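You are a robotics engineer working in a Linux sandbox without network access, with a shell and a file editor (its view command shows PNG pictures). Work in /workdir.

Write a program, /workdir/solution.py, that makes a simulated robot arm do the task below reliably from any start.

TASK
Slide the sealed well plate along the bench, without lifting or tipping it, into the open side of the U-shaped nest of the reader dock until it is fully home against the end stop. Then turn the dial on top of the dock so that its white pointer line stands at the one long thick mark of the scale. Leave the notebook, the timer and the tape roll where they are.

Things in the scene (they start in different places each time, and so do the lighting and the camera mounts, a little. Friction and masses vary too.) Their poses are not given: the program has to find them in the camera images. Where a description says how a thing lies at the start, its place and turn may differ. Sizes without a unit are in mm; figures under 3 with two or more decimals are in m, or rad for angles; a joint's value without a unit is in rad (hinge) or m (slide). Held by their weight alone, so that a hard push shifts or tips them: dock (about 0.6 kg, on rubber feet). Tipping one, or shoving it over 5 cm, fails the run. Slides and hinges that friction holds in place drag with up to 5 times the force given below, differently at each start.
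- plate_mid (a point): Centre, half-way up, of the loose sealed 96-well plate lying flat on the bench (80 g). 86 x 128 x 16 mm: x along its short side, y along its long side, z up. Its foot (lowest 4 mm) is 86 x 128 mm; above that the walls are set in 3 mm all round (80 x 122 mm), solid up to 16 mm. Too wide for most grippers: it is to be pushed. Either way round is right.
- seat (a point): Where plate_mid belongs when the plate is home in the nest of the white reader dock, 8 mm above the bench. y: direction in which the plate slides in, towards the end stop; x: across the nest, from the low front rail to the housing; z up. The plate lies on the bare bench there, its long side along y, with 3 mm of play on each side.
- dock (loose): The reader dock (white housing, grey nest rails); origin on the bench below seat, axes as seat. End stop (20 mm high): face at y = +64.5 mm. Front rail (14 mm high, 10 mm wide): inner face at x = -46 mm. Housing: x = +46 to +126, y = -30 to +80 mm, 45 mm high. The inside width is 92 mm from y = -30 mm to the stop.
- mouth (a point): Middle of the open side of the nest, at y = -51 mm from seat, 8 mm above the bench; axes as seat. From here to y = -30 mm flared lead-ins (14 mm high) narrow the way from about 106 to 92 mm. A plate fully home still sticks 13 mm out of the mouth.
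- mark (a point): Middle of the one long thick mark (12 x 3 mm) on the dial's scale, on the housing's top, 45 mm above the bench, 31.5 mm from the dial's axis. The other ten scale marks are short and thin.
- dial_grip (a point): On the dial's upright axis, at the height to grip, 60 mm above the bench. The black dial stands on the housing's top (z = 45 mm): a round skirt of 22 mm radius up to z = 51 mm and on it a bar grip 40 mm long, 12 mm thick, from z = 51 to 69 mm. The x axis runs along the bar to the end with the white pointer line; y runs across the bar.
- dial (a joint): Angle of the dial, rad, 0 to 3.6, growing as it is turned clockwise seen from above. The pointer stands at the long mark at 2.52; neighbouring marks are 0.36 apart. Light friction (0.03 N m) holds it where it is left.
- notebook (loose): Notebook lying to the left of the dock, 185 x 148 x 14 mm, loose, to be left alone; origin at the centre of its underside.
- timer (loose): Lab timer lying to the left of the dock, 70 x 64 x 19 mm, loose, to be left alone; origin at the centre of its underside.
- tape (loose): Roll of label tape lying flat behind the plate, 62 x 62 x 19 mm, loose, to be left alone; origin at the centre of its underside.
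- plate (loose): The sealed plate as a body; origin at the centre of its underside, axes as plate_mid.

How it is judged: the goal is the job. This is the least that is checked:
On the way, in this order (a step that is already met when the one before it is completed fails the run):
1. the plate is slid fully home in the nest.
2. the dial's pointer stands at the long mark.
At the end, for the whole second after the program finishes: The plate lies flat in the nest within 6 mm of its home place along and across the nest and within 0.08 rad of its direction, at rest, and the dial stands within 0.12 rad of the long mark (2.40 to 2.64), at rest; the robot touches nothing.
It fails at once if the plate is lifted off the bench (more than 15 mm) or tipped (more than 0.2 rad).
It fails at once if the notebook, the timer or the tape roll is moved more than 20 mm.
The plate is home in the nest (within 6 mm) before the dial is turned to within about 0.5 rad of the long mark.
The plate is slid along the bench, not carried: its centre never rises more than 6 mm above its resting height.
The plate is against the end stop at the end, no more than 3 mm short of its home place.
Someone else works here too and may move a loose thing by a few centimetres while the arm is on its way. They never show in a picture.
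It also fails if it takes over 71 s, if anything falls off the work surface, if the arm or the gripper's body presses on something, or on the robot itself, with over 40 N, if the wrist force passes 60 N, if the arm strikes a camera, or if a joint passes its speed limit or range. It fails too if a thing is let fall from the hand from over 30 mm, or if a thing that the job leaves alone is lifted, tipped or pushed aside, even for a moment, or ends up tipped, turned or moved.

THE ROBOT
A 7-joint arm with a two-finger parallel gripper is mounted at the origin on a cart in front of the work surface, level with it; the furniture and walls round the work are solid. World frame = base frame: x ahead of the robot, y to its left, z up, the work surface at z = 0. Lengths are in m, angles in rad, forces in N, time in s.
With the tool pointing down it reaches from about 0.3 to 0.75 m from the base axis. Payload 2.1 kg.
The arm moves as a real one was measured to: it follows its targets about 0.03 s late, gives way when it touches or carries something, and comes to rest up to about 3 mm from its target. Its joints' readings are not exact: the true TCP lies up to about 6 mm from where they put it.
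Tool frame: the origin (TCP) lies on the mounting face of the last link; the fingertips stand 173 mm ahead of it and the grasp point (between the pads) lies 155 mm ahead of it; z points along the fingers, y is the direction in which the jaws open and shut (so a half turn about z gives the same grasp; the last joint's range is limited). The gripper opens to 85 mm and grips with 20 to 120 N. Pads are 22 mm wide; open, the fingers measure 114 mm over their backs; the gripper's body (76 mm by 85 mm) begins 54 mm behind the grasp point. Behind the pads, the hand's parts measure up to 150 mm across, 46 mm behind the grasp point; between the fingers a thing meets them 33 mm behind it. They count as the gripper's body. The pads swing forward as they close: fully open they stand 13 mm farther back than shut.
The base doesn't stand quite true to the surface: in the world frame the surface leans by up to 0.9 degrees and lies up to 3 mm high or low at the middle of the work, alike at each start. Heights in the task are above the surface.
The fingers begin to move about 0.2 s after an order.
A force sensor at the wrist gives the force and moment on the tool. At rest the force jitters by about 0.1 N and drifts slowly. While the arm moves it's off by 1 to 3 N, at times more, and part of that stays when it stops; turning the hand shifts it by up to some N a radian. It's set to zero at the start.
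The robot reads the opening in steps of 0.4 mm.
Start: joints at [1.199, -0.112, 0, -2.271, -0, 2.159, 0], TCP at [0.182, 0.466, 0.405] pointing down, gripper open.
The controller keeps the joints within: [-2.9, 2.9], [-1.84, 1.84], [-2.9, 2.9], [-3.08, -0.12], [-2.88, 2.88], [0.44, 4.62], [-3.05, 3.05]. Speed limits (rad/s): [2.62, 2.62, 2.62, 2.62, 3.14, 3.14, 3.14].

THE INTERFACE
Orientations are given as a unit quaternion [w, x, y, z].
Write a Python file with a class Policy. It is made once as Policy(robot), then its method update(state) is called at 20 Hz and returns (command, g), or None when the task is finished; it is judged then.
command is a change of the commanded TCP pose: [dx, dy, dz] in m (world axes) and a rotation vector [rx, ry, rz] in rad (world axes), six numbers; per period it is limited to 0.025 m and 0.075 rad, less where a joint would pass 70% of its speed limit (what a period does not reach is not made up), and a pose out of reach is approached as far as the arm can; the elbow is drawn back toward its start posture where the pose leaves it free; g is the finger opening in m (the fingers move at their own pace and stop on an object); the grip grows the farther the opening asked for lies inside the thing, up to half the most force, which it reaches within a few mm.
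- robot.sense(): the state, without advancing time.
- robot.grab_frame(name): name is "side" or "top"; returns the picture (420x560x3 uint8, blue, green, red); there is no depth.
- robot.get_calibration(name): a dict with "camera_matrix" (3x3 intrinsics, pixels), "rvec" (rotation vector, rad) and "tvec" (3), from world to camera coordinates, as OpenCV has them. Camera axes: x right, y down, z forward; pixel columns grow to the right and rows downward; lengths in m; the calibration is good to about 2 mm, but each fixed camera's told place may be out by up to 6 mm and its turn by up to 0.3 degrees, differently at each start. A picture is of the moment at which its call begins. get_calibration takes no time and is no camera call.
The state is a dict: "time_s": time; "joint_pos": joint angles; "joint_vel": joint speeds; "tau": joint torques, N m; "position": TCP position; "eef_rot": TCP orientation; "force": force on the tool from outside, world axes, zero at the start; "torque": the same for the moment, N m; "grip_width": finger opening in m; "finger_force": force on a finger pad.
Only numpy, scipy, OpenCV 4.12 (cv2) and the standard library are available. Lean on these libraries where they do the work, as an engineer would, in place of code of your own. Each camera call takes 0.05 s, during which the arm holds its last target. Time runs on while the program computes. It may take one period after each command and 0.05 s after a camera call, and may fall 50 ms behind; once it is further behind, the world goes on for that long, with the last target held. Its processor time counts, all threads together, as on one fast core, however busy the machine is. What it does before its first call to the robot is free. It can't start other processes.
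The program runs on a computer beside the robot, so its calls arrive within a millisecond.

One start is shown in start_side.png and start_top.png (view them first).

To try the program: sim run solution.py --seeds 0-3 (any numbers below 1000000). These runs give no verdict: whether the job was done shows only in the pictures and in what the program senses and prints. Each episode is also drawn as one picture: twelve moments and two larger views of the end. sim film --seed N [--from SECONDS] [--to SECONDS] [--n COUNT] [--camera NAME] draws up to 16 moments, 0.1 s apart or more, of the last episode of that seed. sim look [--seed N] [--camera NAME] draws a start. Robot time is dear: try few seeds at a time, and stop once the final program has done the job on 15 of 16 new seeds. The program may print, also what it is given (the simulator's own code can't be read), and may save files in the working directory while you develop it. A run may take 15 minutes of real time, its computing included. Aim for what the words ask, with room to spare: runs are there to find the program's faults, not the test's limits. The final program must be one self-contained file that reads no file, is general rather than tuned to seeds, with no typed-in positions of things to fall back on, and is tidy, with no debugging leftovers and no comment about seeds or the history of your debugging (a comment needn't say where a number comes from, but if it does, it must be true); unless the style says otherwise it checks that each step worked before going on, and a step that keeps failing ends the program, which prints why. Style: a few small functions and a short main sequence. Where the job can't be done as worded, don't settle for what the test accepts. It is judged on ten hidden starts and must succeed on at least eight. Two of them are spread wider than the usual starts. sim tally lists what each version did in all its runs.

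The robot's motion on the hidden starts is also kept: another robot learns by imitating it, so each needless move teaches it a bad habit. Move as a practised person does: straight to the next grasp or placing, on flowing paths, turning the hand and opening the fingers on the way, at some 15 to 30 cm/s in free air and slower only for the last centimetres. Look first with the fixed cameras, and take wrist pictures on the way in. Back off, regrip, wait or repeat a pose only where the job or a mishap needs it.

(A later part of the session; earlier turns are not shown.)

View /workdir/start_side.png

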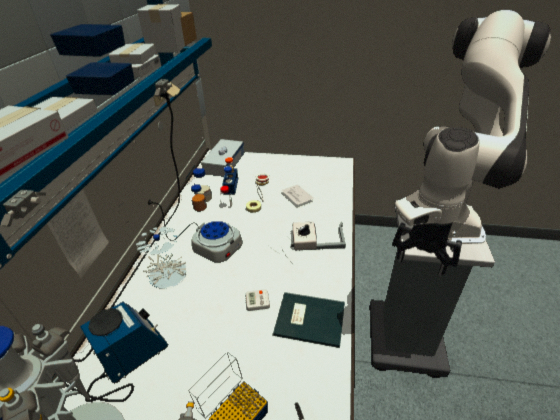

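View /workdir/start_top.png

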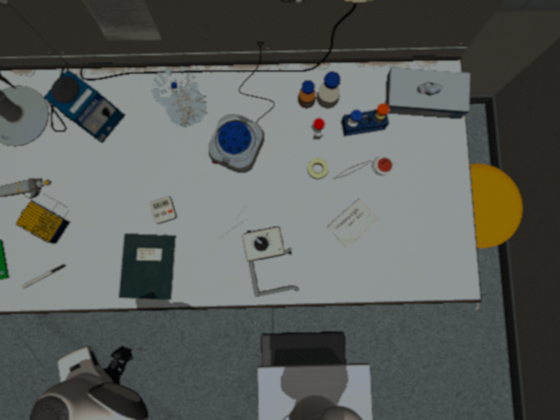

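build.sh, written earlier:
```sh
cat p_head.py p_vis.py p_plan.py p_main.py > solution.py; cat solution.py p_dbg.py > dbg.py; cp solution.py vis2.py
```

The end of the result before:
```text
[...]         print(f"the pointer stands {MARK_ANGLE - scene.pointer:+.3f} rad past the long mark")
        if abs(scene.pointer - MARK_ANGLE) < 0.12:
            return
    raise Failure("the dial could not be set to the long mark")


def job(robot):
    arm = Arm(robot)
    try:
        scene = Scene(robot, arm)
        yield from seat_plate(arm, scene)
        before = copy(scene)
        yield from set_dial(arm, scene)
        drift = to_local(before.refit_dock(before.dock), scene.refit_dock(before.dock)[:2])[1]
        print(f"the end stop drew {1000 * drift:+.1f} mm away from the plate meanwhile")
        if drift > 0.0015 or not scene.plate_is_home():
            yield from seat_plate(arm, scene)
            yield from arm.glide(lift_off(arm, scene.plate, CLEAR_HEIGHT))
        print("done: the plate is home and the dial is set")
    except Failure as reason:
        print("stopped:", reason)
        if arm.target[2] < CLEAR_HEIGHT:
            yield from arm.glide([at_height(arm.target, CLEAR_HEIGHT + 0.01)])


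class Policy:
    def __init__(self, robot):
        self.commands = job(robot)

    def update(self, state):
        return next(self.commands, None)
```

```bash
cd /workdir && sh build.sh; wc -l solution.py; cat solution.py | sed -n 1,400p
```

```bash
cd /workdir && cat solution.py | sed -n 401,800p; sim tally
```

```text
807 solution.py
"""Push a well plate into the reader dock's nest, then set the dock's dial.

The plate is pushed with two fingertips side by side, along curves on which it
stays square against them. The side camera follows it by its colour.

A thing's pose is (x, y, yaw). The hand's pose is (x, y, z, yaw): the point
between its shut fingertips, z above the bench, yaw of the tool's x axis.
"""
from copy import copy
from typing import NamedTuple

import cv2
import numpy as np
from scipy.interpolate import BSpline
from scipy.ndimage import map_coordinates
from scipy.optimize import least_squares
from scipy.spatial.transform import Rotation

cv2.setNumThreads(1)


class Failure(Exception):
    """The job cannot go on; the message says why."""


# ---------------------------------------------------------------- geometry

def wrap(angle, period=2 * np.pi):
    return (angle + period / 2) % period - period / 2


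def turned(points, yaw):
    points = np.asarray(points, float)
    x, y, c, s = points[..., 0], points[..., 1], np.cos(yaw), np.sin(yaw)
    return np.stack([c * x - s * y, s * x + c * y], -1)


def to_world(pose, points):
    return turned(points, pose[..., 2]) + pose[..., :2]


def to_local(pose, points):
    return turned(points - pose[..., :2], -pose[..., 2])


def box_mm(x0, x1, y0, y1):
    return np.array([[x0, y0], [x1, y0], [x1, y1], [x0, y1]]) / 1000


def disc_mm(x, y, radius):
    return (turned([radius, 0], np.arange(16) * np.pi / 8) + [x, y]) / 1000


# Solids are (outline, bottom, top, material), in drawing order. Some are a
# millimetre or two off the true sizes, to match how they appear in the pictures.
DIAL_AXIS = np.array([0.087, 0.030])
HOUSING_TOP = 0.045
MARK_ANGLE = -0.72  # of the long mark, from the dock's x axis
LEAD_IN = np.array([[53, -51], [62.5, -48], [56, -28], [46, -30]]) / 1000
PLATE = [(box_mm(-43, 43, -64, 64), 0, 0.004, "foot"),
         (box_mm(-40, 40, -61, 61), 0.004, 0.016, "seal")]
DOCK = [(disc_mm(51, -45, 6.5), 0, 0.002, "black"),
        (disc_mm(-57, -45, 6.5), 0, 0.002, "black"),
        (LEAD_IN, 0, 0.014, "rail"),
        (LEAD_IN[::-1] * [-1, 1], 0, 0.014, "rail"),
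        (box_mm(-56, -46, -30, 64.5), 0, 0.014, "rail"),
        (box_mm(47.5, 124.5, -28.5, 78.5), 0, 0.042, "housing"),
        (box_mm(-56, 46, 64.5, 75.5), 0, 0.020, "rail")]


def dial_solids(angle):
    """Mark, skirt, bar and pointer, with the pointer at angle from the dock's x."""
    mark, bar = np.r_[DIAL_AXIS, MARK_ANGLE], np.r_[DIAL_AXIS, angle]
    return [(to_world(mark, box_mm(26.5, 37, -1.5, 1.5)), HOUSING_TOP, HOUSING_TOP, "black"),
            (disc_mm(*DIAL_AXIS * 1000, 21.5), HOUSING_TOP, 0.048, "black"),
            (to_world(bar, box_mm(-20, 20, -6, 6)), 0.048, 0.071, "black"),
            (to_world(bar, box_mm(0.5, 19, -1.4, 1.4)), 0.071, 0.071, "pointer")]


def hand_solids(opening, z):
    """The gripper's body, fingers and links, in the hand's frame."""
    tip, gap = z + shortening(opening), opening * 500
    solids = [(box_mm(-30, 30, -38, 38), z + 0.085, z + 0.13, "black")]
    for inner, outer, bottom, top in ((2, 14, 0, 0.06), (14, 30, 0.045, 0.055), (28, 39, 0.058, 0.098)):
        solids += [(box_mm(-11, 11, side * (gap + inner), side * (gap + outer)), tip + bottom, tip + top, "black")
                   for side in (-1, 1)]
    return solids


def shortening(opening):
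    """How far the open fingertips stand behind the shut ones."""
    return 0.013 * (opening / 0.085) ** 3


def spline(points, count, degree):
    """count points on the clamped B-spline with these control points (first axis)."""
    spans = len(points) - degree
    knots = np.clip(np.arange(-degree, spans + degree + 1) / spans, 0, 1)
    return BSpline(knots, np.array(points), degree)(np.linspace(0, 1, count))


# ------------------------------------------------------------------ vision

OVERSAMPLE = 3
BLUR_PX = {"top": 0.93, "side": 0.63}
POSE_STEPS = [0.0015, 0.0015, 0.025]
PLATE_WARMTH = 0.07
# Searched at the start: middle pose, reach in x and y, and turns.
DOCK_AREA = np.array([0.5, 0.15, 0]), (0.18, 0.3), np.arange(-0.7, 0.71, 0.1)
PLATE_AREA = np.array([0.52, -0.12, 0]), (0.18, 0.3), np.arange(-1.5, 1.6, 0.2)


class View:
    """One picture with its projection."""

    def __init__(self, robot, name):
        cal = robot.get_calibration(name)
        rotation = cv2.Rodrigues(np.asarray(cal["rvec"], float))[0]
        self.eye = -rotation.T @ np.ravel(cal["tvec"])
        self.matrix = cal["camera_matrix"] @ np.c_[rotation, -rotation @ self.eye]
        self.blur = BLUR_PX[name]
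        blue, green, red = cv2.split(robot.grab_frame(name).astype(np.float32))
        grey = (blue + green + red) / 3
        patch = np.mgrid[0.35:0.7:0.02, -0.35:0.35:0.02].transpose(1, 2, 0)
        bench = np.percentile(self.sample(grey, patch, 0), 65)
        self.grey = grey / bench
        # Linear brightness with broad shadows divided out; things up to the dial's size remain.
        shading = cv2.morphologyEx(cv2.blur(grey, (3, 3)), cv2.MORPH_CLOSE, np.ones((19, 19), np.uint8))
        self.light = (grey / np.maximum(shading, 0.3 * bench)) ** 2
        # Redness against the bench: it shows the plate in light and shade alike.
        redness = red - 0.7 * blue - 0.3 * green
        tint = np.median(self.sample(redness, patch, 0) / (self.sample(grey, patch, 0) + 1))
        self.warmth = (redness - tint * grey) / np.maximum(grey, 0.4 * bench)

    def project(self, xy, z):
        p = xy @ self.matrix[:, :2].T + np.multiply.outer(z, self.matrix[:, 2]) + self.matrix[:, 3]
        return (p[..., :2] / p[..., 2:]).astype(np.float32)

    def sample(self, image, xy, z):
        return cv2.remap(image, self.project(xy, z), None, cv2.INTER_LINEAR)

    def polygons(self, solids, pose, shadow=None):
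        """The solids' visible faces and shadows as (material, pixel polygon), back to front."""
        faces, floor = [], 0
        for outline, bottom, top, material in solids:
            xy = to_world(pose, outline)
            low, high = self.project(xy, bottom), self.project(xy, top)
            if shadow is not None and material != "pointer":
                ground = HOUSING_TOP if bottom >= HOUSING_TOP else 0
                cast = cv2.convexHull(self.project(np.vstack([xy, xy + (top - ground) * shadow]), ground))[:, 0]
                faces.insert(floor if ground else 0, ("housing shadow" if ground else "shadow", cast))
            if material in ("black", "pointer"):
                faces.append((material, cv2.convexHull(np.vstack([low, high]))[:, 0]))
                continue
            for i in range(4):
                edge, sight = xy[i] - xy[i - 1], self.eye[:2] - xy[i]
                if edge[1] * sight[0] > edge[0] * sight[1]:
                    wall = np.array([low[i - 1], low[i], high[i], high[i - 1]])
                    faces.append((f"{material} wall {i % 2}", wall))
            faces.append((material, high))
            floor = len(faces)
        return faces

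    def covered(self, solids, pose):
        """Mask of the pixels that the solids take up, with a rim."""
        mask = np.zeros(self.grey.shape, np.uint8)
        for _, polygon in self.polygons(solids, pose):
            cv2.fillConvexPoly(mask, np.int32(polygon + 0.5), 1)
        return cv2.dilate(mask, None) > 0

    def window(self, polygons, margin=4):
        points = np.vstack([p for material, p in polygons if "shadow" not in material])
        low = np.maximum(points.min(0).astype(int) - margin, 0)
        return low, np.minimum(points.max(0).astype(int) + margin + 1, self.grey.shape[::-1])

    def paint(self, polygons, window, levels):
        """Draw the polygons as the camera would, each material at its level."""
        low, high = window
        canvas = np.zeros((high - low)[::-1] * OVERSAMPLE, np.float32)
        for material, polygon in polygons:
            corners = np.int32(((polygon - low + 0.5) * OVERSAMPLE - 0.5) * 16 + 0.5)
            cv2.fillConvexPoly(canvas, corners, float(levels.get(material, 0)), cv2.LINE_8, 4)
        small = cv2.resize(canvas, high - low, interpolation=cv2.INTER_AREA)
        return cv2.GaussianBlur(small, (5, 5), self.blur)


def search(view, image, solids, levels, guess, reach, turns):
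    """Template search within reach (x, y) of guess: the best pose and its score."""
    grid = guess[:2] + reach * np.mgrid[-1:1:121j, -1:1:121j].transpose(1, 2, 0)
    moves = view.project(grid, 0.016) - view.project(guess[:2], 0.016)
    pad = int(np.abs(moves).max()) + 2
    padded = cv2.copyMakeBorder(image, pad, pad, pad, pad, cv2.BORDER_REPLICATE)
    padded[::2] += 0.1  # fine stripes keep featureless patches from scoring
    found = []
    for turn in turns:
        polygons = view.polygons(solids, guess + [0, 0, turn])
        low, high = window = view.window(polygons)
        area = padded[low[1]:high[1] + 2 * pad, low[0]:high[0] + 2 * pad]
        scores = cv2.matchTemplate(area, view.paint(polygons, window, levels), cv2.TM_CCOEFF_NORMED)
        _, score, _, (col, row) = cv2.minMaxLoc(cv2.remap(scores, moves + pad, None, cv2.INTER_CUBIC))
        found.append((np.r_[grid[row, col], guess[2] + turn], score))
    return max(found, key=lambda item: item[1])


def fit(view, image, trust, noise, draw, values, steps, rounds):
    """Refine the leading values until draw(values) matches the image.

    Each material's level is fitted too. Returns the values and the misfit.
    """
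    values = np.array(values, float)
    low, high = window = view.window(draw(values))
    seen, trust = (a[low[1]:high[1], low[0]:high[0]].ravel() for a in (image, trust))
    weight = trust
    for _ in range(rounds):
        polygons = draw(values)
        materials = sorted({material for material, _ in polygons})
        cover = np.array([view.paint(polygons, window, {m: 1}).ravel() for m in materials]
                         + [np.ones_like(seen)])
        for _ in range(2):
            levels = damped_solve(cover, seen, weight, 0.1)
            error = seen - levels @ cover
            weight = trust / (1 + (error / noise) ** 2)
        painted = levels[:-1] @ cover[:-1]
        levels = dict(zip(materials, levels))
        slopes = np.array([view.paint(draw(values + step), window, levels).ravel() - painted
                           for step in np.eye(len(steps), len(values)) * np.c_[steps]])
        if steps:
            change = damped_solve(slopes, error, weight, 0.1 * noise ** 2)
            values[:len(steps)] += np.clip(1.4 * change, -3, 3) * steps
    return values, np.average(np.log1p((error / noise) ** 2), weights=trust)


def damped_solve(rows, target, weight, damping):
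    weighted = rows * weight
    return np.linalg.solve(weighted @ rows.T + damping * np.eye(len(rows)), weighted @ target)


DOCK_LEVELS = {"black": -0.9, "rail": -0.55, "rail wall 0": -0.75, "rail wall 1": -0.75,
               "housing wall 0": -0.5, "housing wall 1": -0.5}


def search_dock(view, guess, reach, turns, pointer=0.0):
    pose, score = search(view, view.light, DOCK + dial_solids(pointer), DOCK_LEVELS, guess, reach, turns)
    if score < 0.45:
        raise Failure("the dock is not to be seen")
    return pose


def fit_dock(view, values, steps, rounds):
    """values: pose, pointer angle, and the shadow's x and y run per unit height."""
    def draw(v):
        return view.polygons(DOCK + dial_solids(v[3]), v[:3], v[4:])
    return fit(view, view.light, np.ones_like(view.light), 0.15, draw, values, steps, rounds)


def rough_pointer(top, dial):
    """The brightest direction on the dial's bar, from the x axis of the pose dial."""
    angles = np.arange(-2.2, 2.2, 0.05)
    rays = turned(np.linspace([0.006, 0], [0.014, 0], 5), angles[:, None])
    return angles[top.sample(top.light, to_world(dial, rays), 0.069).mean(1).argmax()]


def dial_pose(dock):
    return np.r_[to_world(dock, DIAL_AXIS), dock[2]]


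def read_dock(top):
    """Find the dock from above: its pose, pointer angle and shadow."""
    pose = search_dock(top, *DOCK_AREA)
    values = fit_dock(top, np.r_[pose, 0, 0, 0], POSE_STEPS, 2)[0]
    values[3] = rough_pointer(top, dial_pose(values[:3]))
    trials = [np.r_[values[:4], x, y] for x in (-0.4, 0, 0.4) for y in (-0.4, 0, 0.4)]
    values = min(trials, key=lambda v: fit_dock(top, v, [], 1)[1])
    return fit_dock(top, values, POSE_STEPS + [0.08, 0.08, 0.08], 5)[0]


def read_pointer(top, dock, shadow):
    """The pointer's angle from the dock's x axis, seen from above."""
    axis = find_black(top, dial_solids(0)[1:2], dock, (0.03, 0.03))
    if axis is None:
        raise Failure("the dial is not to be seen")
    pose = np.r_[axis, dock[2]]

    def draw(v):
        return top.polygons(dial_solids(v[2]), np.r_[v[:2], dock[2]], shadow)
    values = np.r_[axis, rough_pointer(top, dial_pose(pose))]
    return fit(top, top.light, np.ones_like(top.light), 0.15, draw, values, [0.001, 0.001, 0.08], 6)[0][2]


def find_plate(side, dock, guess, reach, turns):
    """The plate's pose near guess in the side picture, or None if it is not there."""
    smooth = cv2.GaussianBlur(side.warmth, (3, 3), 0)
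    usable = ~side.covered(DOCK + dial_solids(0), dock) & (smooth < 4 * PLATE_WARMTH)
    pose, score = search(side, np.maximum(smooth / PLATE_WARMTH, -0.7) * usable, PLATE, {"seal": 1}, guess, reach, turns)
    if score < 0.45:
        return None
    # Over-exposed bench looks colder than the rest: judge warmth from the plate's own level.
    level = np.median(smooth[side.covered(PLATE, pose) & usable])
    warmth = np.clip(side.warmth - level, -PLATE_WARMTH, PLATE_WARMTH)
    trust = np.minimum(side.grey, 1) ** 2 * (usable & (smooth < level + 1.3 * PLATE_WARMTH))
    return fit(side, warmth, trust, 0.05, lambda v: side.polygons(PLATE, v), pose, POSE_STEPS, 6)[0]


def find_black(view, solids, guess, reach):
    """Where black solids stand near guess, or None if they are not to be seen."""
    low, high = view.window(view.polygons(solids, guess), margin=15)
    black = np.percentile(view.grey[low[1]:high[1], low[0]:high[0]], 2)
    blackness = np.clip(1 - (view.grey - black) / (0.4 * (1 - black)), 0, 1)
    pose, score = search(view, blackness, solids, {"black": 1}, guess, reach, [0])
    return pose[:2] if score > 0.55 else None

# ---------------------------------------------------------- planning a push

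FINGER_HALF = 0.011    # half a finger's width
RUN_UP = 0.022         # gap behind the plate where the fingers come down
SQUARING = 0.010       # the final push starts straight for this far
ENTRY_Y = -0.130       # in the dock's frame: from here on the plate runs straight
LAST_CREEP = 0.008     # the end of the way, where the stop is felt for
SLANT = 0.27           # sideways travel per forward travel that the pads' friction carries
SPIN_RESISTANCE = 0.0035  # squared radius at which the bench's friction acts on the plate
MAP_CORNER, MAP_CELL = np.array([0.26, -0.52]), 0.002
MAP_GRID = MAP_CORNER + MAP_CELL * np.indices((270, 460)).transpose(1, 2, 0)
BENCH_EDGE_X, REACH = 0.32, 0.78


class Face(NamedTuple):
    """A wall of the plate to push on."""
    turn: float     # of the pushing direction from the plate's y axis
    depth: float    # from the plate's centre to the fingers' middle
    opening: float  # of the fingers
    final: bool = False


REAR = Face(0, 0.061 + FINGER_HALF, 0.048)
FINAL = REAR._replace(final=True)
SIDES = [Face(turn, 0.040 + FINGER_HALF, 0.070) for turn in (np.pi / 2, -np.pi / 2)]


def clearance_map(side, dock, plate):
    """Distance to the dock, to coloured things (with a rim) and to the end of the arm's reach."""
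    coloured = (cv2.blur(side.warmth, (3, 3)) > 0.2) & ~side.covered(DOCK, dock) & ~side.covered(PLATE, plate)
    taken = side.sample(np.uint8(coloured), MAP_GRID, 0.015)
    taken[MAP_GRID[..., 0] < BENCH_EDGE_X + 0.03] = 0  # the bench's brown edge is no obstacle
    taken = cv2.dilate(taken, None, iterations=3)
    taken[np.hypot(*MAP_GRID.T).T > REACH] = 1
    for outline, *_ in DOCK[2:]:
        cells = (to_world(dock, outline) - MAP_CORNER) / MAP_CELL
        cv2.fillConvexPoly(taken, np.int32(cells[:, ::-1] + 0.5), 1)
    outside, inside = (cv2.distanceTransform(a, cv2.DIST_L2, 5) for a in (1 - taken, taken))
    return (outside - inside) * MAP_CELL


def push_costs(paths, face, clearance, share):
    """Effort, slip and free room along plate paths (points, paths, 3), all as lengths.

    share is how much of the range of stable pushes may be used.
    """
    frames = paths + [0, 0, face.turn]
    steps = np.diff(frames, axis=0)
    sideways, ahead = np.moveaxis(turned(steps, -(frames[1:, :, 2] + frames[:-1, :, 2]) / 2), -1, 0)
    # The push must act within the friction cone, and between the two fingers.
    slant = sideways / SLANT
    lever = (SPIN_RESISTANCE * steps[..., 2] - (face.depth - FINGER_HALF) * sideways) / (face.opening / 2)
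    span = face.opening / 2 + 0.012
    behind = -face.depth - (RUN_UP + SQUARING * face.final) * (np.arange(len(paths)) == 0)[:, None]
    fingers = [to_world(frames, np.stack(np.broadcast_arrays(x, behind), -1)) for x in (-span, 0, span)]
    rim = to_world(paths, spline([*PLATE[0][0], PLATE[0][0][0]], 13, 1)[:-1, None, None])
    cells = (np.concatenate([fingers, rim]) - MAP_CORNER) / MAP_CELL
    room = map_coordinates(clearance, np.moveaxis(cells, -1, 0), order=1, mode="nearest")
    room[3:, 0] = 1  # where the plate lies at first cannot be helped
    room = np.min([room[:3].min(0) - 0.014, room[3:].min(0), paths[..., 0] - BENCH_EDGE_X - 0.012], 0)
    slip = np.maximum(np.abs(np.vstack([slant, lever])) - share * np.vstack([ahead, ahead]), 0)
    return np.vstack([ahead, slant / share, lever / share, 0.3 * np.maximum(0.03 - room, 0)]), slip, room


class Route(NamedTuple):
    """A way to the nest's entry; face, path and slip are those of its first push."""
    face: Face
    path: np.ndarray
    slip: float
    room: float
    cost: float


def advanced(poses, distance, turn=0):
    """The poses moved along their own y axis, turned by turn."""
    step = turned([0, 1], poses[..., 2] + turn) * np.expand_dims(distance, -1)
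    return poses + np.insert(step, 2, 0, axis=-1)


def best_route(plate, entry, clearance, before):
    """The easiest smooth way to entry, with pushes on the faces in before ahead of the final one."""
    def legs(values, count):
        """values: the length of the final straight, then two control poses for each push."""
        start, end = (np.tile(pose, (len(values), 1)) for pose in (plate, entry))
        points = [start, *np.moveaxis(values[:, 1:].reshape(len(values), -1, 3), 1, 0)]
        last = [advanced(points[-3], SQUARING), *points[-2:], advanced(end, -np.abs(values[:, 0])), end]
        early = [(face, spline(points[2 * i:2 * i + 3], count, 2)) for i, face in enumerate(before)]
        return early + [(FINAL, spline(last, count, 4))]
```

```text
    def costs(values):
        # Later pushes are planned with more to spare.
        return [push_costs(paths, face, clearance, share)
                for (face, paths), share in zip(legs(values, 14), (0.9, 0.55, 0.55))]

    def residuals(values):
        return np.vstack([np.vstack([effort, weight * slip, 12 * np.maximum(0.006 - room, 0)])
                          for (effort, slip, room), weight in zip(costs(values), (40, 12, 12))])

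    def jacobian(values):
        rows = residuals(values + 1e-5 * np.eye(len(values) + 1, len(values), -1))
        return (rows[:, 1:] - rows[:, :1]) / 1e-5

    points = [plate]
    for face in before:
        points += [advanced(points[-1], distance, face.turn) for distance in (0.03, 0.06)]
    points += list(np.linspace(points[-1], entry, 5)[1:3])
    scale = np.r_[0.02, np.tile([0.02, 0.02, 0.2], len(points) - 1)]
    best = least_squares(lambda v: residuals(v[None])[:, 0], np.r_[0.04, np.ravel(points[1:])], jacobian,
                         x_scale=scale, ftol=3e-3, max_nfev=30)
    face, paths = legs(best.x[None], 60)[0]
    _, slips, rooms = zip(*costs(best.x[None]))
    return Route(face, paths[:, 0], slips[0].sum(), np.min(rooms), best.cost)


def plan_push(plate, dock, clearance):
    """The next push as (face, plate path). The final push ends just short of home."""
    end = advanced(dock, -LAST_CREEP)
    (x, y), (front_x, _) = to_local(dock, to_world(plate, [[0, 0], [0, 0.064]]))
    lined_up = y > ENTRY_Y - 0.03 and abs(x) < 0.009 and abs(front_x) < 0.005
    if lined_up or (y > -0.1 and abs(x) < 0.015):
        return FINAL, np.linspace(advanced(dock, min(y, -LAST_CREEP - 0.001)), end, 30)
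    # A plate that starts close to the mouth finishes its curve between the lead-ins.
    entry = advanced(dock, np.clip(y + 0.07, ENTRY_Y, ENTRY_Y + 0.03))

    def easiest(*choices):
        return min((best_route(plate, entry, clearance, before) for before in choices), key=lambda r: r.cost)

    route = easiest([])
    if route.slip > 0.006 or route.room < -0.002:
        route = easiest(*([side] for side in SIDES))
    if route.room < -0.004:
        route = easiest(*([REAR, side] for side in SIDES))
    if route.room < -0.006:
        raise Failure("the plate has no way into the nest that leaves the other things alone")
    if not route.face.final:
        return route.face, route.path
    return FINAL, np.vstack([np.linspace(plate, route.path[0], 4)[:-1], route.path, np.linspace(entry, end, 30)[1:]])


# ------------------------------------------------------------------- motion

PERIOD = 0.05
FINGERTIP = 0.173
BENCH_SLOPE = np.array([0.0075, 0.005])  # the bench in the robot's readings, found by touching it:
BENCH_HEIGHT = -0.0002                   # its lean, and its height under the base
YAW_LENGTH = 0.18                        # m of path that a turn of one radian counts as
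ACCELERATION = 0.6
AIR_SPEED, PUSH_SPEED, CREEP_SPEED = 0.26, 0.11, 0.02
PUSH_HEIGHT, HOVER_HEIGHT, GRIP_HEIGHT, CLEAR_HEIGHT = 0.007, 0.04, 0.057, 0.11


def paced(path, speed, first=0.01, last=0.01):
    """Resample a path (yaw last) to one pose a period, easing at its ends and bends."""
    scaled = path * np.r_[np.ones(path.shape[1] - 1), YAW_LENGTH]
    along = np.r_[0, np.cumsum(np.linalg.norm(np.diff(scaled, axis=0), axis=1) + 1e-9)]
    bend = np.linalg.norm(np.gradient(np.gradient(scaled, along, axis=0), along, axis=0), axis=1)
    limit = np.clip(1.5 * ACCELERATION / (bend + 1e-6), 0.05 ** 2, speed ** 2)
    limit[[0, -1]] = first ** 2, last ** 2
    fine = np.linspace(0, along[-1], 300)
    speeds = np.sqrt((limit + 2 * ACCELERATION * np.abs(fine[:, None] - along)).min(1))
    times = np.r_[0, np.cumsum(2 * np.diff(fine) / (speeds[1:] + speeds[:-1]))]
    at = np.interp(np.linspace(0, times[-1], int(times[-1] / PERIOD) + 2)[1:], times, fine)
    return np.column_stack([np.interp(at, along, column) for column in path.T])


def at_height(pose, z):
    return np.r_[pose[:2], z, pose[3]]


class Arm:
    """Moves the hand in the side camera's idea of the world. Its moves are generators of commands."""

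    def __init__(self, robot):
        self.robot = robot
        self.offset = np.zeros(4)  # from the robot's readings to that world
        self.target = np.zeros(4)
        self.target = self.previous = self.pose()
        self.opening = robot.sense()["grip_width"]

    def pose(self):
        state = self.robot.sense()
        axes = Rotation.from_quat(np.roll(state["eef_rot"], -1)).as_matrix()
        tip = state["position"] + FINGERTIP * axes[:, 2]
        tip[2] -= BENCH_HEIGHT + BENCH_SLOPE @ tip[:2]
        yaw = self.target[3] + wrap(np.arctan2(axes[1, 0], axes[0, 0]) - self.target[3])
        return np.r_[tip, yaw] + self.offset

    def force(self):
        return np.array(self.robot.sense()["force"])

    def relocate(self, dx, dy):
        """Take note that the hand is really this far from where it was believed to be."""
        error = np.array([dx, dy, 0, 0])
        self.offset, self.target, self.previous = (a + error for a in (self.offset, self.target, self.previous))

    def step(self, target, trim=True):
        """The command towards target; trim also works off the arm's standing error."""
        change = target - self.target
        change[2] += BENCH_SLOPE @ change[:2]
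        if trim:
            change += 0.06 * (0.45 * self.target + 0.55 * self.previous - self.pose())
        self.previous, self.target = self.target, np.array(target)
        return np.r_[change[:3], 0, 0, change[3]], self.opening

    def hold(self, seconds):
        for _ in range(round(seconds / PERIOD)):
            yield self.step(self.target, trim=False)

    def glide(self, points, speed=AIR_SPEED, first=0.01, last=0.01, trim=True):
        """Follow a smooth curve by way of points. Returns False if the hand runs into something."""
        before = self.force()
        for target in paced(spline([self.target, *points], 80, min(2, len(points))), speed, first, last):
            yield self.step(target, trim)
            if np.linalg.norm(self.force() - before) > 14:
                return False
        return True

    def lower(self, pose, last):
        """Come straight down to pose. Returns False if the fingers land on something."""
        arrived = yield from self.glide([at_height(pose, pose[2] + 0.012), pose], 0.07, 0.04, last)
        return arrived and self.pose()[2] - pose[2] < 0.004

    def nearest_yaw(self, poses):
        """The multiple of a half turn that brings these hand poses nearest, within the last joint's range."""
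        def cost(turn):
            # Of two equal turns the anticlockwise one leaves the hand readier for the dial.
            wrist = np.arctan2(poses[:, 1], poses[:, 0]) - poses[:, 3] - turn
            return abs(poses[0, 3] + turn - self.target[3]) - 0.01 * turn + 10 * (np.abs(wrist).max() > 2.75)
        return min(np.pi * np.arange(-2, 3), key=cost)


# ---------------------------------------------------------------- the scene

class Scene:
    """Where the dock and the plate are, as the side camera sees them."""

    def __init__(self, robot, arm):
        self.robot, self.arm = robot, arm
        top, self.side = View(robot, "top"), View(robot, "side")
        seen = read_dock(top)
        self.shadow = seen[4:]
        self.pointer = (seen[3] + read_pointer(top, seen[:3], self.shadow)) / 2
        self.locate_dock(seen[:3], (0.03, 0.03), [0])
        self.dock[2] = seen[2]
        # Both cameras are a little out; along y the top one is the better guide.
        arm.relocate(*(self.dock[:2] - seen[:2]) * [0.5, 0.8])
        self.locate_plate(PLATE_AREA)

    def locate_dock(self, guess, reach, turns):
        pose = search_dock(self.side, guess, reach, turns, self.pointer)
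        self.dock = self.refit_dock(pose)
        self.landmark = self.find_dial()

    def refit_dock(self, pose):
        return fit_dock(self.side, np.r_[pose, self.pointer, self.shadow], POSE_STEPS, 5)[0][:3]

    def locate_plate(self, *areas):
        for area in areas:
            plate = find_plate(self.side, self.dock, *area)
            if plate is not None:
                plate[2] = self.dock[2] + wrap(plate[2] - self.dock[2], np.pi)
                self.plate = self.seen_plate = plate
                return
        raise Failure("the plate is not to be seen")

    def find_dial(self):
        return find_black(self.side, dial_solids(self.pointer)[1:3], self.dock, (0.07, 0.07))

    def look(self):
        """Take a side picture and update all. Returns whether the dock has stayed put."""
        hand = self.arm.pose()
        self.side = View(self.robot, "side")
        self.find_hand(hand)
        seen = self.find_dial()
        stayed = seen is None or self.landmark is None or np.linalg.norm(seen - self.landmark) < 0.007
        if not stayed:
            self.locate_dock(np.r_[seen, self.dock[2]], (0.03, 0.03), np.arange(-0.3, 0.31, 0.1))
        self.locate_plate((self.plate, (0.08, 0.08), np.arange(-0.45, 0.46, 0.15)), PLATE_AREA)
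        return stayed

    def find_hand(self, hand):
        """Correct the hand's place across the line of sight, from its outline in the picture."""
        seen = find_black(self.side, hand_solids(self.arm.opening, hand[2]), hand[[0, 1, 3]], (0.02, 0.015))
        if seen is not None:
            sight = hand[:2] - self.side.eye[:2]
            error = seen - hand[:2]
            self.arm.relocate(error[0] - error[1] * sight[0] / sight[1], 0)

    def plate_is_home(self):
        x, y = to_local(self.dock, self.plate[:2])
        return abs(x) < 0.01 and y > -0.005


# ------------------------------------------------------------------ the job

LOOK_EVERY = 0.09  # m of pushing between pictures
STEERING = 0.2     # m of correction per m of pushing
LEAN_FORCE = 7     # N, at least, down on the dial while it is turned
WIND_UP = 0.012    # rad of extra turn that the fingers' flex takes up
# The grip errs to the side on which a nudged dock brings its end stop towards the plate.
GRIP_SHIFT, GRIP_TWIST = np.array([0, -0.0015]), 0.03


def hand_behind(plates, face, contact, half_turns=0):
    """Hand poses that have the plate's centre at contact (sideways, ahead) while pushing on face."""
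    frames = plates + [0, 0, face.turn]
    z = np.full(frames.shape[:-1], PUSH_HEIGHT - shortening(face.opening))
    return np.stack([*to_world(frames, -np.asarray(contact)).T, z, frames[..., 2] + np.pi / 2 + half_turns], -1)


def lift_off(arm, away_from, height):
    """Waypoints that take the fingers up and a little away from the plate."""
    away = arm.target[:2] - away_from[:2]
    back = arm.target + np.r_[0.005 * away / np.linalg.norm(away), 0.006, 0]
    return [back, at_height(back, height)]


def approach(arm, scene, face, spot):
    """Bring the fingers over spot. Returns whether things still lie as planned."""
    arm.opening = face.opening
    if arm.target[2] > CLEAR_HEIGHT:
        way = [arm.target + (spot - arm.target) * [0.7, 0.35, 0.1, 0.4], at_height(spot, 0.15)]
    elif arm.target[2] < 0.02:
        way = [*lift_off(arm, scene.plate, 0.065), at_height(spot, 0.07)]
    else:
        hop = min(0.3 * np.linalg.norm((spot - arm.target)[:2]), 0.05)
        way = [at_height((arm.target + spot) / 2, HOVER_HEIGHT + hop)]
    if not (yield from arm.glide([*way, at_height(spot, HOVER_HEIGHT)], last=0.05)):
        raise Failure("the hand ran into something on its way to the plate")
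    expected = scene.plate
    stayed = scene.look()
    moved = scene.plate - expected
    return stayed and np.linalg.norm(moved[:2]) < 0.009 and abs(moved[2]) < 0.1


def push(arm, scene, face, path, half_turns):
    """Push the plate along path, steering by the side camera. Returns whether it kept to the path."""
    contact = np.array([0, face.depth])
    error = scene.plate - path[0]
    path = np.vstack([np.linspace(advanced(path[0], -RUN_UP, face.turn), path[0], 8)[:-1], path])
    poses = paced(path, PUSH_SPEED, 0.03, CREEP_SPEED)
    travel = np.r_[0, np.linalg.norm(np.diff(poses[:, :2], axis=0), axis=1)]
    along = np.cumsum(travel)
    marks = along[-1] - np.r_[0.09, np.arange(0.14, 1, LOOK_EVERY)]
    looks = np.searchsorted(along, marks[marks > RUN_UP + 0.012]) if face.final else []
    before = arm.force()
    for i, (pose, distance) in enumerate(zip(poses, travel)):
        if along[i] > RUN_UP:
            error[:2] *= max(0, 1 - STEERING * distance / (np.linalg.norm(error[:2]) + 1e-9))
            error[2] -= np.clip(error[2], -2 * distance, 2 * distance)
        scene.plate = pose + error
        yield arm.step(hand_behind(scene.plate, face, contact, half_turns))
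        if np.linalg.norm((arm.force() - before)[:2]) > 8:
            return False
        if i in looks:
            hand, offset = arm.pose(), arm.offset
            stayed = scene.look()
            frame = np.r_[(hand + arm.offset - offset)[:2], hand[3] - np.pi / 2 - half_turns]
            contact = to_local(frame, scene.plate[:2])
            error[:2] = to_world(np.r_[arm.target[:2], pose[2] + error[2]], contact) - pose[:2]
            square = abs(contact[0]) < 0.025 and abs(scene.plate[2] - frame[2]) < 0.2
            to_mouth = max(along[-1] - along[i] - 0.105, 0)
            in_line = abs(turned(error[:2], -pose[2])[0]) < 0.01 + STEERING * to_mouth
            if not (stayed and square and in_line):
                return False
    return True


def press_home(arm, scene):
    """Creep on until the end stop is felt. Returns whether the plate is then seen at home."""
    inward = np.r_[turned([0, 1], scene.dock[2]), 0, 0]
    creep = inward * CREEP_SPEED * PERIOD
    resistance = []
    for _ in range(round((LAST_CREEP + 0.011) / (CREEP_SPEED * PERIOD))):
        resistance.append(-arm.force() @ inward[:3])
        if len(resistance) > 9 and np.mean(resistance[-2:]) - np.median(resistance[-7:-2]) > 1.2:
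            break
        yield arm.step(arm.target + creep, trim=False)
    yield from arm.hold(0.1)
    scene.plate = scene.dock.copy()
    scene.look()
    if not scene.plate_is_home():
        return False
    # The contact tells how far along the nest the fingers really are.
    short = 0.0005 - REAR.depth - to_local(scene.dock, arm.pose()[:2])[1]
    arm.relocate(0, short / inward[1])
    return True


def seat_plate(arm, scene):
    for _ in range(8):
        face, path = plan_push(scene.plate, scene.dock, clearance_map(scene.side, scene.dock, scene.seen_plate))
        hands = hand_behind(path, face, [0, face.depth + RUN_UP])
        half_turns = arm.nearest_yaw(hands)
        if not (yield from approach(arm, scene, face, hands[0] + [0, 0, 0, half_turns])):
            print("things lie otherwise than planned: planning again")
            continue
        if face.final:  # a plate that is nearly home is still met at creeping speed
            beyond = to_local(scene.dock, scene.plate[:2])[1] + LAST_CREEP
            scene.plate = advanced(scene.plate, -max(beyond, 0))
        spot = hand_behind(scene.plate, face, [0, face.depth + RUN_UP], half_turns)
        if not (yield from arm.lower(spot, 0.03)):
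            print("the fingers came down on something")
        elif not (yield from push(arm, scene, face, path, half_turns)):
            print("the plate left its path")
        elif not face.final:
            continue
        elif (yield from press_home(arm, scene)):
            return
        else:
            print("the plate is not yet home")
        yield from arm.glide(lift_off(arm, scene.plate, HOVER_HEIGHT))
        scene.look()
    raise Failure("the plate could not be pushed home")


def lean_on(arm):
    """Press down on the gripped dial, or the light dock would turn with it. Returns the move made."""
    start = arm.target
    for _ in range(6):
        if arm.force()[2] > LEAN_FORCE:
            break
        yield arm.step(arm.target - [0, 0, 0.002, 0], trim=False)
    return arm.target - start


def turn_dial(arm, scene):
    """Grip the bar, turn it to the long mark and let go."""
    yaw = scene.dock[2]
    grip = np.array([*to_world(scene.dock, DIAL_AXIS + GRIP_SHIFT), GRIP_HEIGHT, yaw + scene.pointer + GRIP_TWIST])
    turn = np.array([0, 0, 0, yaw + MARK_ANGLE - grip[3]])
    grip[3] += arm.nearest_yaw(np.array([grip, grip + turn]))
    way = lift_off(arm, scene.plate, CLEAR_HEIGHT) if arm.target[2] < 0.02 else []
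    arm.opening = 0.036
    way += [at_height(grip, CLEAR_HEIGHT), at_height(grip, 0.078)]
    reached = (yield from arm.glide(way, last=0.04)) and (yield from arm.lower(grip, 0.01))
    if not reached:
        print("the hand ran into something on its way to the dial")
        return
    arm.opening = 0.006
    yield from arm.hold(0.45)
    if 0.008 < arm.robot.sense()["grip_width"] < 0.014:
        strain = (yield from lean_on(arm)) - [0, 0, 0, WIND_UP]
        yield from arm.glide([grip + turn + strain], 0.2, trim=False)
        for share in (0.67, 0.33, 0):
            yield arm.step(grip + turn + share * strain, trim=False)
    else:
        print("the dial's bar is not square between the fingers")
    arm.opening = 0.036
    yield from arm.hold(0.3)


def withdraw(arm, scene):
    """Rise and draw back towards the base, out of the top camera's way to the dial."""
    x, y, _ = dial_pose(scene.dock)
    clear = np.array([0.33 + 0.55 * (x - 0.48), y - 0.03, 0.15, arm.target[3]])
    yield from arm.glide([at_height(arm.target, 0.14), clear])


def set_dial(arm, scene):
    for _ in range(3):
        yield from turn_dial(arm, scene)
        yield from withdraw(arm, scene)
        scene.pointer = read_pointer(View(arm.robot, "top"), scene.dock, scene.shadow)
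        scene.look()
        print(f"the pointer stands {MARK_ANGLE - scene.pointer:+.3f} rad past the long mark")
        if abs(scene.pointer - MARK_ANGLE) < 0.12:
            return
    raise Failure("the dial could not be set to the long mark")


def job(robot):
    arm = Arm(robot)
    try:
        scene = Scene(robot, arm)
        yield from seat_plate(arm, scene)
        before = copy(scene)
        yield from set_dial(arm, scene)
        drift = to_local(before.refit_dock(before.dock), scene.refit_dock(before.dock)[:2])[1]
        print(f"the end stop drew {1000 * drift:+.1f} mm away from the plate meanwhile")
        if drift > 0.0015 or not scene.plate_is_home():
            yield from seat_plate(arm, scene)
            yield from arm.glide(lift_off(arm, scene.plate, CLEAR_HEIGHT))
        print("done: the plate is home and the dial is set")
    except Failure as reason:
        print("stopped:", reason)
        if arm.target[2] < CLEAR_HEIGHT:
            yield from arm.glide([at_height(arm.target, CLEAR_HEIGHT + 0.01)])

versions 1-3: 17 runs
version 4, dbg.py: 2 runs, on seeds 0-1; peak wrist force 6 N, highest fall 0 mm, largest shift of a thing to be left alone 0 mm
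version 5, over.py: 2 runs, on seeds 2-3; peak wrist force 8 N, highest fall 0 mm, largest shift of a thing to be left alone 0 mm
version 6, dbg.py: 6 runs, on seeds 4-9; peak wrist force 7 N, highest fall 0 mm, largest shift of a thing to be left alone 0 mm
version 7, cal.py: 1 runs, on seeds 10; peak wrist force 4 N, highest fall 0 mm, largest shift of a thing to be left alone 0 mm
version 8, dbg.py: 4 runs, on seeds 11,101,117,132; peak wrist force 6 N, highest fall 0 mm, largest shift of a thing to be left alone 0 mm
version 9, fake.py: 1 runs, on seeds 12; peak wrist force 4 N, highest fall 0 mm, largest shift of a thing to be left alone 0 mm
version 10, dbg.py: 4 runs, on seeds 13,101,120,135; peak wrist force 6 N, highest fall 0 mm, largest shift of a thing to be left alone 0 mm
version 11, solution.py: 1 runs, on seeds 117; peak wrist force 2 N, highest fall 0 mm, largest shift of a thing to be left alone 0 mm
version 12, dbg.py: 3 runs, on seeds 6,101,135; peak wrist force 14 N, highest fall 0 mm, largest shift of a thing to be left alone 0 mm
version 13, dbg.py: 1 runs, on seeds 101; peak wrist force 18 N, highest fall 0 mm, largest shift of a thing to be left alone 0 mm
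version 14, fake.py: 1 runs, on seeds 14; peak wrist force 13 N, highest fall 0 mm, largest shift of a thing to be left alone 0 mm
version 15, dbg.py: 2 runs, on seeds 15,101; peak wrist force 14 N, highest fall 0 mm, largest shift of a thing to be left alone 0 mm
The program as it stands hasn't run.
```

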